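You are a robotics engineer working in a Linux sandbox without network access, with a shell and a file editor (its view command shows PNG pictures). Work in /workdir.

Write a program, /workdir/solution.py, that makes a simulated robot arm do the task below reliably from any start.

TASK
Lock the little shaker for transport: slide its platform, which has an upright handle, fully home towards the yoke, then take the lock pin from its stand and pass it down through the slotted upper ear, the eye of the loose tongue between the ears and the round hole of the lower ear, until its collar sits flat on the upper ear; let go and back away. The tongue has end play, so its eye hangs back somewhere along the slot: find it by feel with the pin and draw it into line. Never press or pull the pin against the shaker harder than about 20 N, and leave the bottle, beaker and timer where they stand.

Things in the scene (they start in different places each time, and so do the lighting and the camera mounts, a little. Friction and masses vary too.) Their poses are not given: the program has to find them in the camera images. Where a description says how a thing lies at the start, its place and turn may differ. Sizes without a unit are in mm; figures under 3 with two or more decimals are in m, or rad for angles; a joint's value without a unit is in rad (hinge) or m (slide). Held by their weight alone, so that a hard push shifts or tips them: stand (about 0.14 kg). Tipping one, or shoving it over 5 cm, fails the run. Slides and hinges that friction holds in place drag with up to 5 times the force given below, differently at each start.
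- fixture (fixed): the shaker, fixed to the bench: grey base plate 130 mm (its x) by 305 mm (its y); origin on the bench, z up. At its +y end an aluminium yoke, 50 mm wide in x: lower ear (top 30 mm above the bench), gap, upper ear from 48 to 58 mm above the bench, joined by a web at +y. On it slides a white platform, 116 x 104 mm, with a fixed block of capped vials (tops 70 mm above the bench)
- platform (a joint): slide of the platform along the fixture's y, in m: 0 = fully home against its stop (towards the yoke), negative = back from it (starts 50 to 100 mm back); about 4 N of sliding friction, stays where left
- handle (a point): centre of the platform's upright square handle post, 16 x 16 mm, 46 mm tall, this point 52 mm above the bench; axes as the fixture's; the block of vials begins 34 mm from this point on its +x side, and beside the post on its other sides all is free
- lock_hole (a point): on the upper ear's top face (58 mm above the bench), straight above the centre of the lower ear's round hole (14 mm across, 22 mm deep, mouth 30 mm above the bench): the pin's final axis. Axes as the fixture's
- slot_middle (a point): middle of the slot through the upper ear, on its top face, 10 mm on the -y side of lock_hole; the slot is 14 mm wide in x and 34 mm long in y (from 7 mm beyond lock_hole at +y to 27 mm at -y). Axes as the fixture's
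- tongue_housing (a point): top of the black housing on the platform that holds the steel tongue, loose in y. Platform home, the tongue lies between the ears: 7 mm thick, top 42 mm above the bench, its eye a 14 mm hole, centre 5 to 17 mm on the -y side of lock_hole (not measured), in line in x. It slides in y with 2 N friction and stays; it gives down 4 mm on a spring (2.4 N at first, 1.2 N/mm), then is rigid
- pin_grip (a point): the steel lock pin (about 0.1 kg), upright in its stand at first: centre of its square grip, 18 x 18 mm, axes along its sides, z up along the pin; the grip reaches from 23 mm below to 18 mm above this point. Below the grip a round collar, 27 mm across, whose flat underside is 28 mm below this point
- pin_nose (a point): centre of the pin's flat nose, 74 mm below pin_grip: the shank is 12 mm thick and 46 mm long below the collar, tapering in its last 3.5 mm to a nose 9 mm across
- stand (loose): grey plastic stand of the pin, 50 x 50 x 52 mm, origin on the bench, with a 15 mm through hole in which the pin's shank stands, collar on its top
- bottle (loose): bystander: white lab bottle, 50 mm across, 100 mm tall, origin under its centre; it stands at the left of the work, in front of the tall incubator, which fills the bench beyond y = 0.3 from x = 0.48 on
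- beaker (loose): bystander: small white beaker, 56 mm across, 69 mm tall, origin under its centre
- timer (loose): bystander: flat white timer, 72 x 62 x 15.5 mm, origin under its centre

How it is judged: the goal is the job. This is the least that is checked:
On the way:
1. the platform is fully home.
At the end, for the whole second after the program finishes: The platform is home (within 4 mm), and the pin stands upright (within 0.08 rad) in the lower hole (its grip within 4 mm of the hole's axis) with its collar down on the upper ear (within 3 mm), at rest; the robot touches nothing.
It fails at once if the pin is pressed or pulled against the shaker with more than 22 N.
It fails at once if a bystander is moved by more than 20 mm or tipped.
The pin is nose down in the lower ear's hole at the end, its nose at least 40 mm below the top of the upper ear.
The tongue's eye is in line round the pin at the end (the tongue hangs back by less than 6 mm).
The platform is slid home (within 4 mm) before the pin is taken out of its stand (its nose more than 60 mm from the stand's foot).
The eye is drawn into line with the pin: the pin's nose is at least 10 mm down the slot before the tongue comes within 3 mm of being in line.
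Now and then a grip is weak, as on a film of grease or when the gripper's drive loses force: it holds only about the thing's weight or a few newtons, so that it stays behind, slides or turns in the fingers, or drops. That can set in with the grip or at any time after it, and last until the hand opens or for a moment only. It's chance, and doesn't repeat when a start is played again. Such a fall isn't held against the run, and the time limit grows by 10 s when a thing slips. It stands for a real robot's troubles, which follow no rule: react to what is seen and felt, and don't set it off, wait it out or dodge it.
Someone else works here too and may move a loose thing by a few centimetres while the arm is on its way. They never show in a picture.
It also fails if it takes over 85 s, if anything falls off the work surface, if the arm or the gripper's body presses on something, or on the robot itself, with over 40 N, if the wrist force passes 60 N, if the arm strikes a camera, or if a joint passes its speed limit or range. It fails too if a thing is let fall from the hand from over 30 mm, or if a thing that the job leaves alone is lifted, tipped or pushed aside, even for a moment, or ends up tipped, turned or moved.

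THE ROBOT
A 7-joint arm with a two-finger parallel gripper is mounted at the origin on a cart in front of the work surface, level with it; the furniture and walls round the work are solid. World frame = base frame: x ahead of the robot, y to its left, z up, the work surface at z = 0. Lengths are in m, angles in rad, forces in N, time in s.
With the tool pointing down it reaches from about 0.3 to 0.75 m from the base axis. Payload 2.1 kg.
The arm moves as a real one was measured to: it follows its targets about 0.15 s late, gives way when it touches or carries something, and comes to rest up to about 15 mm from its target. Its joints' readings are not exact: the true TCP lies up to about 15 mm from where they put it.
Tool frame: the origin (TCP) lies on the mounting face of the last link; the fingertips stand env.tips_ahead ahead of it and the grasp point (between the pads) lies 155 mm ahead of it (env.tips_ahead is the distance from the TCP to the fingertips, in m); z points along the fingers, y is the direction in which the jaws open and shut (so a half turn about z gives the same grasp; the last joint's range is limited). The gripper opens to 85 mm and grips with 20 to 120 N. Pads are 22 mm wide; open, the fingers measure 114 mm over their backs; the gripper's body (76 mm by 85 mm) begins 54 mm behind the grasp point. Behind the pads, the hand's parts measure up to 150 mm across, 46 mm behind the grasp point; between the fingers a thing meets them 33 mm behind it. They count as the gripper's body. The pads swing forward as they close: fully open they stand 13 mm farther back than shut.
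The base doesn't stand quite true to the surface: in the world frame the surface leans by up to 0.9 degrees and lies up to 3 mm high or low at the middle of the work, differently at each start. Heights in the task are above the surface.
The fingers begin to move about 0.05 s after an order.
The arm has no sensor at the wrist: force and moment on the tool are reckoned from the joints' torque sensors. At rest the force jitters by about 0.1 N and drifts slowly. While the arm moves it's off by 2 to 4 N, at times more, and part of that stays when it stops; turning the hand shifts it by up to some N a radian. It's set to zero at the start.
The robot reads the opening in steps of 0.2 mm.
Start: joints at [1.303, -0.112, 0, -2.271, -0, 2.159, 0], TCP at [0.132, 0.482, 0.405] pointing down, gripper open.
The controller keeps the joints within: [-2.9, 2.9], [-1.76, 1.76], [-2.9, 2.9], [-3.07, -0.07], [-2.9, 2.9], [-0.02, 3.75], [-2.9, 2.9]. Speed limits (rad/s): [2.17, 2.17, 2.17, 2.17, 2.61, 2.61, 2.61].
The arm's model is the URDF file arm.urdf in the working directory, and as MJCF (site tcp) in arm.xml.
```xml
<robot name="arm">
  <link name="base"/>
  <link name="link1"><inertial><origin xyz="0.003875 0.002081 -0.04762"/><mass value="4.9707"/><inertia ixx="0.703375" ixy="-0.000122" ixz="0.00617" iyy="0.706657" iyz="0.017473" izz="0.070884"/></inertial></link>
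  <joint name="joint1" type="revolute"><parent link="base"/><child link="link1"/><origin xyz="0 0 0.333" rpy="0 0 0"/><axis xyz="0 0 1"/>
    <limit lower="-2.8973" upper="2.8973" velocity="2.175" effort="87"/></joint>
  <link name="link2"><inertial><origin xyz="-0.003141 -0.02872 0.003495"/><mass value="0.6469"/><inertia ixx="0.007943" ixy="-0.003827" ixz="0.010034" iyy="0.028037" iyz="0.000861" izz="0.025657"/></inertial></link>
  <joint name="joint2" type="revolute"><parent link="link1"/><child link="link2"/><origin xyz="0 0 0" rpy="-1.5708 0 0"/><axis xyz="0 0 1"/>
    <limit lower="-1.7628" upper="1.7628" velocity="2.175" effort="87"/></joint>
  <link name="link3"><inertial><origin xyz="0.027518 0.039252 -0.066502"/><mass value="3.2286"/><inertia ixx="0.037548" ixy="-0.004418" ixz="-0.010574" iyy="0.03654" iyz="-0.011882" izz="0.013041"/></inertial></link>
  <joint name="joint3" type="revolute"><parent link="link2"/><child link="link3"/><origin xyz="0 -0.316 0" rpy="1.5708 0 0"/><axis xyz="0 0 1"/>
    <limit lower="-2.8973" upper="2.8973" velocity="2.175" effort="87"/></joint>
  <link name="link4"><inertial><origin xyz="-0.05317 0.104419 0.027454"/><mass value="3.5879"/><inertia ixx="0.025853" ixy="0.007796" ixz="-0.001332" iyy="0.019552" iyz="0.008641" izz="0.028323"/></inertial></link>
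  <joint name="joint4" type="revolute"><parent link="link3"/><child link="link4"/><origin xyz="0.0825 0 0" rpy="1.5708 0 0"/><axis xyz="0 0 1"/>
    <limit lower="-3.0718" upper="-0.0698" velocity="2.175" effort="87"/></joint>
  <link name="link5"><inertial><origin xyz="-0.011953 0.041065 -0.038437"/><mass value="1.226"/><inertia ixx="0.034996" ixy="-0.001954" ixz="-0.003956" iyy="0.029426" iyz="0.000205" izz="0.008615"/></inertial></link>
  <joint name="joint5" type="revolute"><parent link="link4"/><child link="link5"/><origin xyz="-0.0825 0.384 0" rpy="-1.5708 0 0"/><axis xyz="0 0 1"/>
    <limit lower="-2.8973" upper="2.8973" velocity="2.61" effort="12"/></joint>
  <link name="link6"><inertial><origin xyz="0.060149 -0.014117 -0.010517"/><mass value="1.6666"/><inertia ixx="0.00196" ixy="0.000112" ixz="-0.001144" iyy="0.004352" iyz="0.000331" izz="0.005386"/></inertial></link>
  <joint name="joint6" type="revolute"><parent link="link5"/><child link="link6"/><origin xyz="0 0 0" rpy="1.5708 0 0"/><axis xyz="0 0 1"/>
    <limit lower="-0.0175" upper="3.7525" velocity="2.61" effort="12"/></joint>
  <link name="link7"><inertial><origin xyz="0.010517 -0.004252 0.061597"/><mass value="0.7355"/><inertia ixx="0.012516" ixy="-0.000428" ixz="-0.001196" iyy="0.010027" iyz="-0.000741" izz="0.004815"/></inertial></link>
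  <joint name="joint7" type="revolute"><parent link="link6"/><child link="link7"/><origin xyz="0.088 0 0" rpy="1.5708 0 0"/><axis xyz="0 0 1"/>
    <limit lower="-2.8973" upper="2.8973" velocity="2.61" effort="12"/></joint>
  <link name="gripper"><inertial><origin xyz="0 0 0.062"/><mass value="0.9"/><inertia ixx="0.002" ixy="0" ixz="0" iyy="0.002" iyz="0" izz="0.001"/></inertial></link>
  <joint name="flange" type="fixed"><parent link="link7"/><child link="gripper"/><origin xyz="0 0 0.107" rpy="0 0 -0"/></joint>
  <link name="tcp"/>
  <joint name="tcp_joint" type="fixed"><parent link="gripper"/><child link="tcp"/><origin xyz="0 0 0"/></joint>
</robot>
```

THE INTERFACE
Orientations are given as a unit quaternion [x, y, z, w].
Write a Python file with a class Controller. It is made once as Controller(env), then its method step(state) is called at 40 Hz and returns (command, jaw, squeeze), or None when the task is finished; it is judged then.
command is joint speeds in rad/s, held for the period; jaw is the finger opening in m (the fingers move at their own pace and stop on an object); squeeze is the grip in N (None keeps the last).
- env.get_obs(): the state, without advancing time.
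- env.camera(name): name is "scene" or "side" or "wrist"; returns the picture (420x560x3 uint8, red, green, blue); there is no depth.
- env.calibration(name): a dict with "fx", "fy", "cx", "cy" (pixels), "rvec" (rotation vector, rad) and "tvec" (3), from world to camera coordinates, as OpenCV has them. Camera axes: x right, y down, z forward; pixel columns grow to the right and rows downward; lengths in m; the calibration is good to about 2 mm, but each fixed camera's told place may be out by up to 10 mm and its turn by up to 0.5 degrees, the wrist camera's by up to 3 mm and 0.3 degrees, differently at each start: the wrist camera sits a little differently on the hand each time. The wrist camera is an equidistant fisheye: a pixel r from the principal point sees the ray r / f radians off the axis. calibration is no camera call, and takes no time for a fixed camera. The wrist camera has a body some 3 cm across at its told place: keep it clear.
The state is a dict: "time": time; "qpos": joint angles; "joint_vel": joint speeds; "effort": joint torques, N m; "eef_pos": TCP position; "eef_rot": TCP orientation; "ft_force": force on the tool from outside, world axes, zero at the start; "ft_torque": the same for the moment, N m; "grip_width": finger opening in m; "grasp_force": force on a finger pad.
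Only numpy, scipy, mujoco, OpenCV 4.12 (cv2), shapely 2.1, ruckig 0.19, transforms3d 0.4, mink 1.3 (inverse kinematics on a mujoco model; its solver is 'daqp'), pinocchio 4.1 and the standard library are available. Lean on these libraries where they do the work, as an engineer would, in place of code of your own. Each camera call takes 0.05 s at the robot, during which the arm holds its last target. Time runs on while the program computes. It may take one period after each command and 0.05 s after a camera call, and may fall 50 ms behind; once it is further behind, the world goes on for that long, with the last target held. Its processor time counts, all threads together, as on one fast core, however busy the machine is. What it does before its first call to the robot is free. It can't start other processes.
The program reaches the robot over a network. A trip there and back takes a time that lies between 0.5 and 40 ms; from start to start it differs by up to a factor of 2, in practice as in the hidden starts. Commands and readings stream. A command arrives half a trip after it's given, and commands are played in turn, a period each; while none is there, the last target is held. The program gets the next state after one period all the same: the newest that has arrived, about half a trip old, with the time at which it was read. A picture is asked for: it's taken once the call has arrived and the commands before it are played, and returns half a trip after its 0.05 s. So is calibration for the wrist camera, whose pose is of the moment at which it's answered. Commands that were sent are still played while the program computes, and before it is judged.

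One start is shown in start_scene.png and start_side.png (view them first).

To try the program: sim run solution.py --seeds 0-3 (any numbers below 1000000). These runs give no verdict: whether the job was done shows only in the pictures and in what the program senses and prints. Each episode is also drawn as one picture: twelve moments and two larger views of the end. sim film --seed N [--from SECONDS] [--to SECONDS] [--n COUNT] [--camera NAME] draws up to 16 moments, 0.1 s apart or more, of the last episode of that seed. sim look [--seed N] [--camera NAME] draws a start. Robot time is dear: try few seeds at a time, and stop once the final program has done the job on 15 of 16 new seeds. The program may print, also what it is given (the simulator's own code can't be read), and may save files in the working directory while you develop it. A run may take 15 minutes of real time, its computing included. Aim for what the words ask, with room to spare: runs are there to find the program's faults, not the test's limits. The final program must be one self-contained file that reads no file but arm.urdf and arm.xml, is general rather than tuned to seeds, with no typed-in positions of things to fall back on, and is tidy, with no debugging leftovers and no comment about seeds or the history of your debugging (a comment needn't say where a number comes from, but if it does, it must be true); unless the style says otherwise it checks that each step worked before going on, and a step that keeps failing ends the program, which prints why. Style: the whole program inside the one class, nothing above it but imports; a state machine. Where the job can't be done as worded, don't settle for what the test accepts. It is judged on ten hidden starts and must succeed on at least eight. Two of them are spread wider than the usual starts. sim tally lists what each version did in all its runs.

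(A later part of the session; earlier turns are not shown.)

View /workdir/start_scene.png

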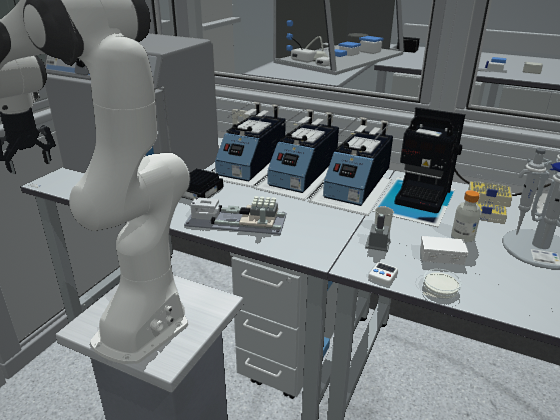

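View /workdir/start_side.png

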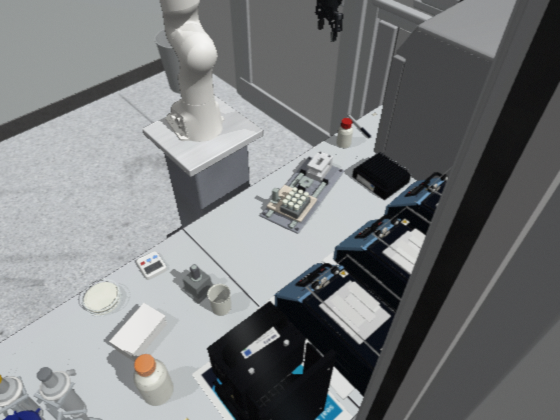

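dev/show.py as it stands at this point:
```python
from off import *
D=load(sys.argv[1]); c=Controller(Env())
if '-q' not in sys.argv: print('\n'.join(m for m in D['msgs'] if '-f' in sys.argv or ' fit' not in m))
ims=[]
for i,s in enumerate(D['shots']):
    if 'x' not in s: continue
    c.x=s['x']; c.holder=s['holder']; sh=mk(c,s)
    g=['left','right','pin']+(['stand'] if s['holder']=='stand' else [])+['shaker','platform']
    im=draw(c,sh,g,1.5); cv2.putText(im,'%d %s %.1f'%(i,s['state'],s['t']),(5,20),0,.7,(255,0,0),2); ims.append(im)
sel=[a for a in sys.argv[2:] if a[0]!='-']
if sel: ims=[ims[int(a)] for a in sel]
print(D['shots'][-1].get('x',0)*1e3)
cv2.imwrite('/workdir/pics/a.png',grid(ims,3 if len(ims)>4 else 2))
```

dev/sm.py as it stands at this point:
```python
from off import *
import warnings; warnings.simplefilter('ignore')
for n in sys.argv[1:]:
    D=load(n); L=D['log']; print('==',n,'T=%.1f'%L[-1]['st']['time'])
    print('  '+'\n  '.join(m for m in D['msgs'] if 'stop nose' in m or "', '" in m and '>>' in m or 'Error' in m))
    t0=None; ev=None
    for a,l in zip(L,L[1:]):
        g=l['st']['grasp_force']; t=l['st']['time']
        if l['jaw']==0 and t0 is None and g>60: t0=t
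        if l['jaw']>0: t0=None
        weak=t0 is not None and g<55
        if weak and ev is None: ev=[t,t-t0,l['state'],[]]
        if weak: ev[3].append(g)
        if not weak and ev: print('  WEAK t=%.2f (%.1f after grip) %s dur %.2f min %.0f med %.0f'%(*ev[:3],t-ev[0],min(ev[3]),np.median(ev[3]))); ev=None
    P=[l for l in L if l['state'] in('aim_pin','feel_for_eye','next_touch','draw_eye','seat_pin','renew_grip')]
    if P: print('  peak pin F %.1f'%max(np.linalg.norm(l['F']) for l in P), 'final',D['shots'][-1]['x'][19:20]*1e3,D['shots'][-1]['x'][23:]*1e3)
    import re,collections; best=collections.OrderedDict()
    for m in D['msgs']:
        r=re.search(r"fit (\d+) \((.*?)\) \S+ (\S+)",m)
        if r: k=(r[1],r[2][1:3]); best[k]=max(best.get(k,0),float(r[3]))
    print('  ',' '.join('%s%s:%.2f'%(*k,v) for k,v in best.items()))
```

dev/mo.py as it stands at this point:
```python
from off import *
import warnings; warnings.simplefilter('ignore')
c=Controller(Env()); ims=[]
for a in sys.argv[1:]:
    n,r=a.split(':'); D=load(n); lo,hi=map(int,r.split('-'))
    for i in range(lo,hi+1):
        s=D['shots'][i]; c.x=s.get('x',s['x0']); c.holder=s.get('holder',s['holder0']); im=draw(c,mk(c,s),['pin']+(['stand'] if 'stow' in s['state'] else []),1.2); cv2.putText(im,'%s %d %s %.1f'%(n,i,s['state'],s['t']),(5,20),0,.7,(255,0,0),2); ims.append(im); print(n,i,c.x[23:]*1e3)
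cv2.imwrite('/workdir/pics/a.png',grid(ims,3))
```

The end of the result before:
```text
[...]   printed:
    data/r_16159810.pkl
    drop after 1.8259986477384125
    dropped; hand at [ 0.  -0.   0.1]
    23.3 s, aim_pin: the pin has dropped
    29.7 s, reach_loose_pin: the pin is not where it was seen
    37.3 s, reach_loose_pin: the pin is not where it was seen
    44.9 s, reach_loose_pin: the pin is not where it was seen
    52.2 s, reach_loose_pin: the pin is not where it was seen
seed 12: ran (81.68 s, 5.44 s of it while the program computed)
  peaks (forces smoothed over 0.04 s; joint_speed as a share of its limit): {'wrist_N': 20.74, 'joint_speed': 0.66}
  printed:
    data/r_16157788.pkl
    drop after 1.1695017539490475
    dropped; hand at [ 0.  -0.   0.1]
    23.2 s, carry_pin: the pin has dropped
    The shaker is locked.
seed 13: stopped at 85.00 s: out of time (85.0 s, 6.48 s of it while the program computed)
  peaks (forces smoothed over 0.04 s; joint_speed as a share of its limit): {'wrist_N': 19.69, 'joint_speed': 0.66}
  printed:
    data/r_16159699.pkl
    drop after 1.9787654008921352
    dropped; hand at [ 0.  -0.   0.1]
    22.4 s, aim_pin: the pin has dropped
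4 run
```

```bash
cd /workdir; for n in 7257 9699; do python dev/show.py $n 2>/dev/null; done; python dev/sm.py 9810 7788;  python dev/mo.py 9810:8-10 9810:17-19 9699:9-17 7788:11-13
```

View /workdir/pics/a.png

```text
0.2 >> ('find_shaker',)
2.4 >> ('grip_handle',)
7.5 >> ('slide_home',)
9.8   stop nose [ -45.8 -118.9   65.1] F [ -3.3 -19.2  -1. ]
11.7 >> ('find_stand',)
13.3 >> ('reach_pin',)
18.0 >> ('lift_pin',)
19.8 >> ('carry_pin',)
22.3 >> ('find_loose_pin', 'the pin has dropped')
24.4 >> ('reach_loose_pin',)
29.8 >> ('lift_loose_pin',)
30.5   stop nose [  25.  -104.5   89.4] F [-6.8  1.7 20.4]
33.2 >> ('turn_grip',)
39.8 >> ('lift_loose_pin',)
45.1 >> ('stow_pin',)
50.1   stop nose [ 112.1 -510.2    7.9] F [0.4 0.9 0.2]
54.0 >> ('reach_pin',)
56.7 >> ('lift_pin',)
61.5 >> ('reach_pin', 'the pin slipped as it was lifted')
64.6 >> ('lift_pin',)
66.4 >> ('carry_pin',)
68.9 >> ('aim_pin',)
71.9 >> ('feel_for_eye',)
74.0   stop nose [  0.5 -11.4  31.8] F [ 0.6 -1.9  0.4]
74.3 >> ('draw_eye',)
76.5   stop nose [ 0.5 -0.1 31.6] F [ 0.1 -2.2 -0.6]
76.6 >> ('seat_pin',)
78.5   stop nose [ 0.9 -0.3 11.9] F [-1.7  0.6  7.2]
78.9 >> ('check_lock',)
80.6 >> ('done',)
[   4.     2.5    0.8   -6.7   14.6   -4.4   31.2    0.1   -0.3   -2.     2.9    5.5   -0.5    2.2    3.7    8.7  508.3   65.9 -213.7    0.4  509.7 -456.3  339.   508.4   65.1   86.5 1355.6   -5.
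  -26.7]
0.2 >> ('find_shaker',)
2.5 >> ('grip_handle',)
7.6 >> ('slide_home',)
9.8   stop nose [ -46.1 -118.2   64.3] F [ -1.8 -18.6  -1. ]
11.7 >> ('find_stand',)
13.1 >> ('reach_pin',)
17.3 >> ('lift_pin',)
19.2 >> ('carry_pin',)
21.1 >> ('aim_pin',)
22.4 >> ('find_loose_pin', 'the pin has dropped')
25.0 >> ('reach_loose_pin',)
31.5 >> ('lift_loose_pin',)
32.4   stop nose [ 13.7 122.9  18.8] F [-4.3 -0.5 11.6]
35.5 >> ('turn_grip',)
40.6 >> ('lift_loose_pin',)
45.8 >> ('stow_pin',)
50.9   stop nose [ -56.3 -320.1    7.9] F [ 0.2  1.8 -0.7]
54.9 >> ('reach_pin',)
59.3 >> ('lift_pin',)
61.1 >> ('carry_pin',)
63.0 >> ('aim_pin',)
66.0 >> ('feel_for_eye',)
68.2   stop nose [  0.5 -10.9  36.2] F [-2.4  1.1  7.7]
68.5 >> ('next_touch',)
70.1 >> ('feel_for_eye',)
71.3   stop nose [ -0.1 -14.5  36.5] F [-1.  -0.2  7.5]
71.7 >> ('next_touch',)
73.3 >> ('feel_for_eye',)
74.5   stop nose [-0.1 -7.5 36.5] F [-0.7  1.   7.3]
74.9 >> ('next_touch',)
76.7 >> ('feel_for_eye',)
77.9   stop nose [ -0.2 -17.5  37. ] F [-1.1  0.4  7. ]
78.2 >> ('next_touch',)
80.0 >> ('feel_for_eye',)
81.1   stop nose [-0.3 -4.8 31.9] F [0.  0.  0.5]
81.5 >> ('draw_eye',)
82.9   stop nose [ 0.3 -0.1 31.9] F [ 0.  -2.4 -1.2]
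83.1 >> ('seat_pin',)
[   6.4   -1.4   -0.5  -12.6   14.7   -1.6   27.4   -2.4    0.2    1.1    1.3   -0.1   -0.5    0.9    3.1    6.1  568.4    4.8 -144.7    0.7  478.3 -294.4  -65.3   -0.3    0.1    2.5    2.5   -3.3
   -2.2]
== 9810 T=84.8
  10.2   stop nose [ -44.8 -118.6   64.4] F [ -3.3 -18.7   1.8]
  23.3 >> ('find_loose_pin', 'the pin has dropped')
  29.7 >> ('find_loose_pin', 'the pin is not where it was seen')
  37.3 >> ('find_loose_pin', 'the pin is not where it was seen')
  44.9 >> ('find_loose_pin', 'the pin is not where it was seen')
  52.2 >> ('find_loose_pin', 'the pin is not where it was seen')
  66.7   stop nose [  19.  -108.9   89.8] F [-1.3  1.3  7.1]
  67.3   stop nose [  19.4 -108.8   89.9] F [-0.1 -0.3  3.1]
  79.6   stop nose [  85.6 -344.4    7.8] F [-0.6 -0.2  0.2]
  WEAK t=21.87 (3.3 after grip) carry_pin dur 1.43 min 0 med 0
  WEAK t=70.89 (0.2 after grip) lift_loose_pin dur 0.22 min 18 med 19
  peak pin F 2.3 final [0.8] [  0.    1.1  -0.    0.3  -0.  575.6]
   0le:0.48 1sh:0.66 2sh:0.59 3sh:0.60 4sh:0.70 4st:0.67 5st:0.69 6st:0.69 7pi:0.59 8sh:0.63 9sh:0.67 9st:0.18 9pi:0.45 10sh:0.59 10pi:0.24 11sh:0.68 11st:0.19 11pi:0.44 12sh:0.67 12pi:0.32 13sh:0.67 13st:0.19 13pi:0.45 14sh:0.61 14pi:0.22 15sh:0.68 15st:0.19 15pi:0.42 16sh:0.67 16pi:0.30 17sh:0.68 17st:0.19 17pi:0.42 18sh:0.68 18pi:0.43 19pi:0.49 20pi:0.59 21pi:0.52 22pi:0.45 23st:0.42 23pi:0.47 24st:0.71
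== 7788 T=80.1
  10.5   stop nose [ -44.8 -118.9   64.4] F [ -2.5 -19.5  -1.8]
  23.2 >> ('find_loose_pin', 'the pin has dropped')
  39.4   stop nose [  18.1 -109.    79.6] F [-0.8  0.   5. ]
  51.7   stop nose [ -25.1 -579.1    7.8] F [-0.6  0.4 -0.9]
  68.2   stop nose [  0.4 -10.6  36.3] F [-1.2  0.6  7.9]
  71.4   stop nose [ -0.  -14.2  36.5] F [-0.9 -0.5  7.6]
  74.5   stop nose [ 0.6 -6.9 31.8] F [0.4 2.5 2.1]
  76.4   stop nose [ 0.2 -0.2 31.7] F [-0.9 -2.4  0.7]
  78.0   stop nose [ 0.1 -0.1 11.3] F [-0.5  0.8  8.3]
  WEAK t=21.79 (2.6 after grip) carry_pin dur 1.45 min 0 med 0
  peak pin F 9.9 final [0.6] [ 528.7   99.9   85.  1375.5   -4.3   -2.9]
   0le:0.47 1sh:0.71 2sh:0.63 3sh:0.63 4sh:0.72 4st:0.63 5st:0.73 6st:0.72 7pi:0.54 8sh:0.73 8st:0.15 8pi:0.63 9sh:0.08 9pi:0.60 10pi:0.63 11pi:0.59 12pi:0.57 13pi:0.45 14st:0.52 14pi:0.57 15st:0.69 16st:0.68 17pi:0.56 18sh:0.70 18pi:0.65 19sh:0.70 19pi:0.67 20pi:0.60 21pi:0.61 22pi:0.54 23pi:0.56 24sh:0.71 24pi:0.65
9810 8 [ 0.3  0.2  1.5  1.1 -2.8 -0.4]
9810 9 [  590.3    -8.1    10.8 -1629.6  1602.3   180.5]
9810 10 [  590.2    -8.1    10.8 -1629.4  1602.5   180.4]
9810 17 [  575.4   -30.8    59.8 -1681.6  1451.5   -61.2]
9810 18 [  571.4   -36.2    76.7 -1679.2  1383.8   -54.1]
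9810 19 [  571.4   -36.2    77.  -1676.1  1376.8   -55.2]
9699 9 [  587.8   106.6    35.4 -1822.8  1571.9    28. ]
9699 10 [  597.1   124.8    -2.1 -1853.3  1470.1   -33.5]
9699 11 [  597.1   124.8    -2.1 -1853.3  1470.1   -33.5]
9699 12 [  -1.6   -0.5   -9.7   -0.1 1627.3    0.4]
9699 13 [  570.6  -103.9    78.1 -1675.1  1673.6     3. ]
9699 14 [  9.1   0.1 -12.8  -0.1 956.1  -0.1]
9699 15 [  9.7   0.4 -14.3   0.2 994.8  -0.1]
9699 16 [   0.2    0.8    0.    -0.1    0.1 -510.7]
9699 17 [  -0.     0.3    0.    -0.     0.  -474.1]
7788 11 [  -1.    -0.1  -14.     0.1 1642.4    0.2]
7788 12 [  524.9    -9.2    77.3 -1757.   1684.5     4.7]
7788 13 [  8.7   0.2 -13.1   0.2 966.8  -0. ]
```

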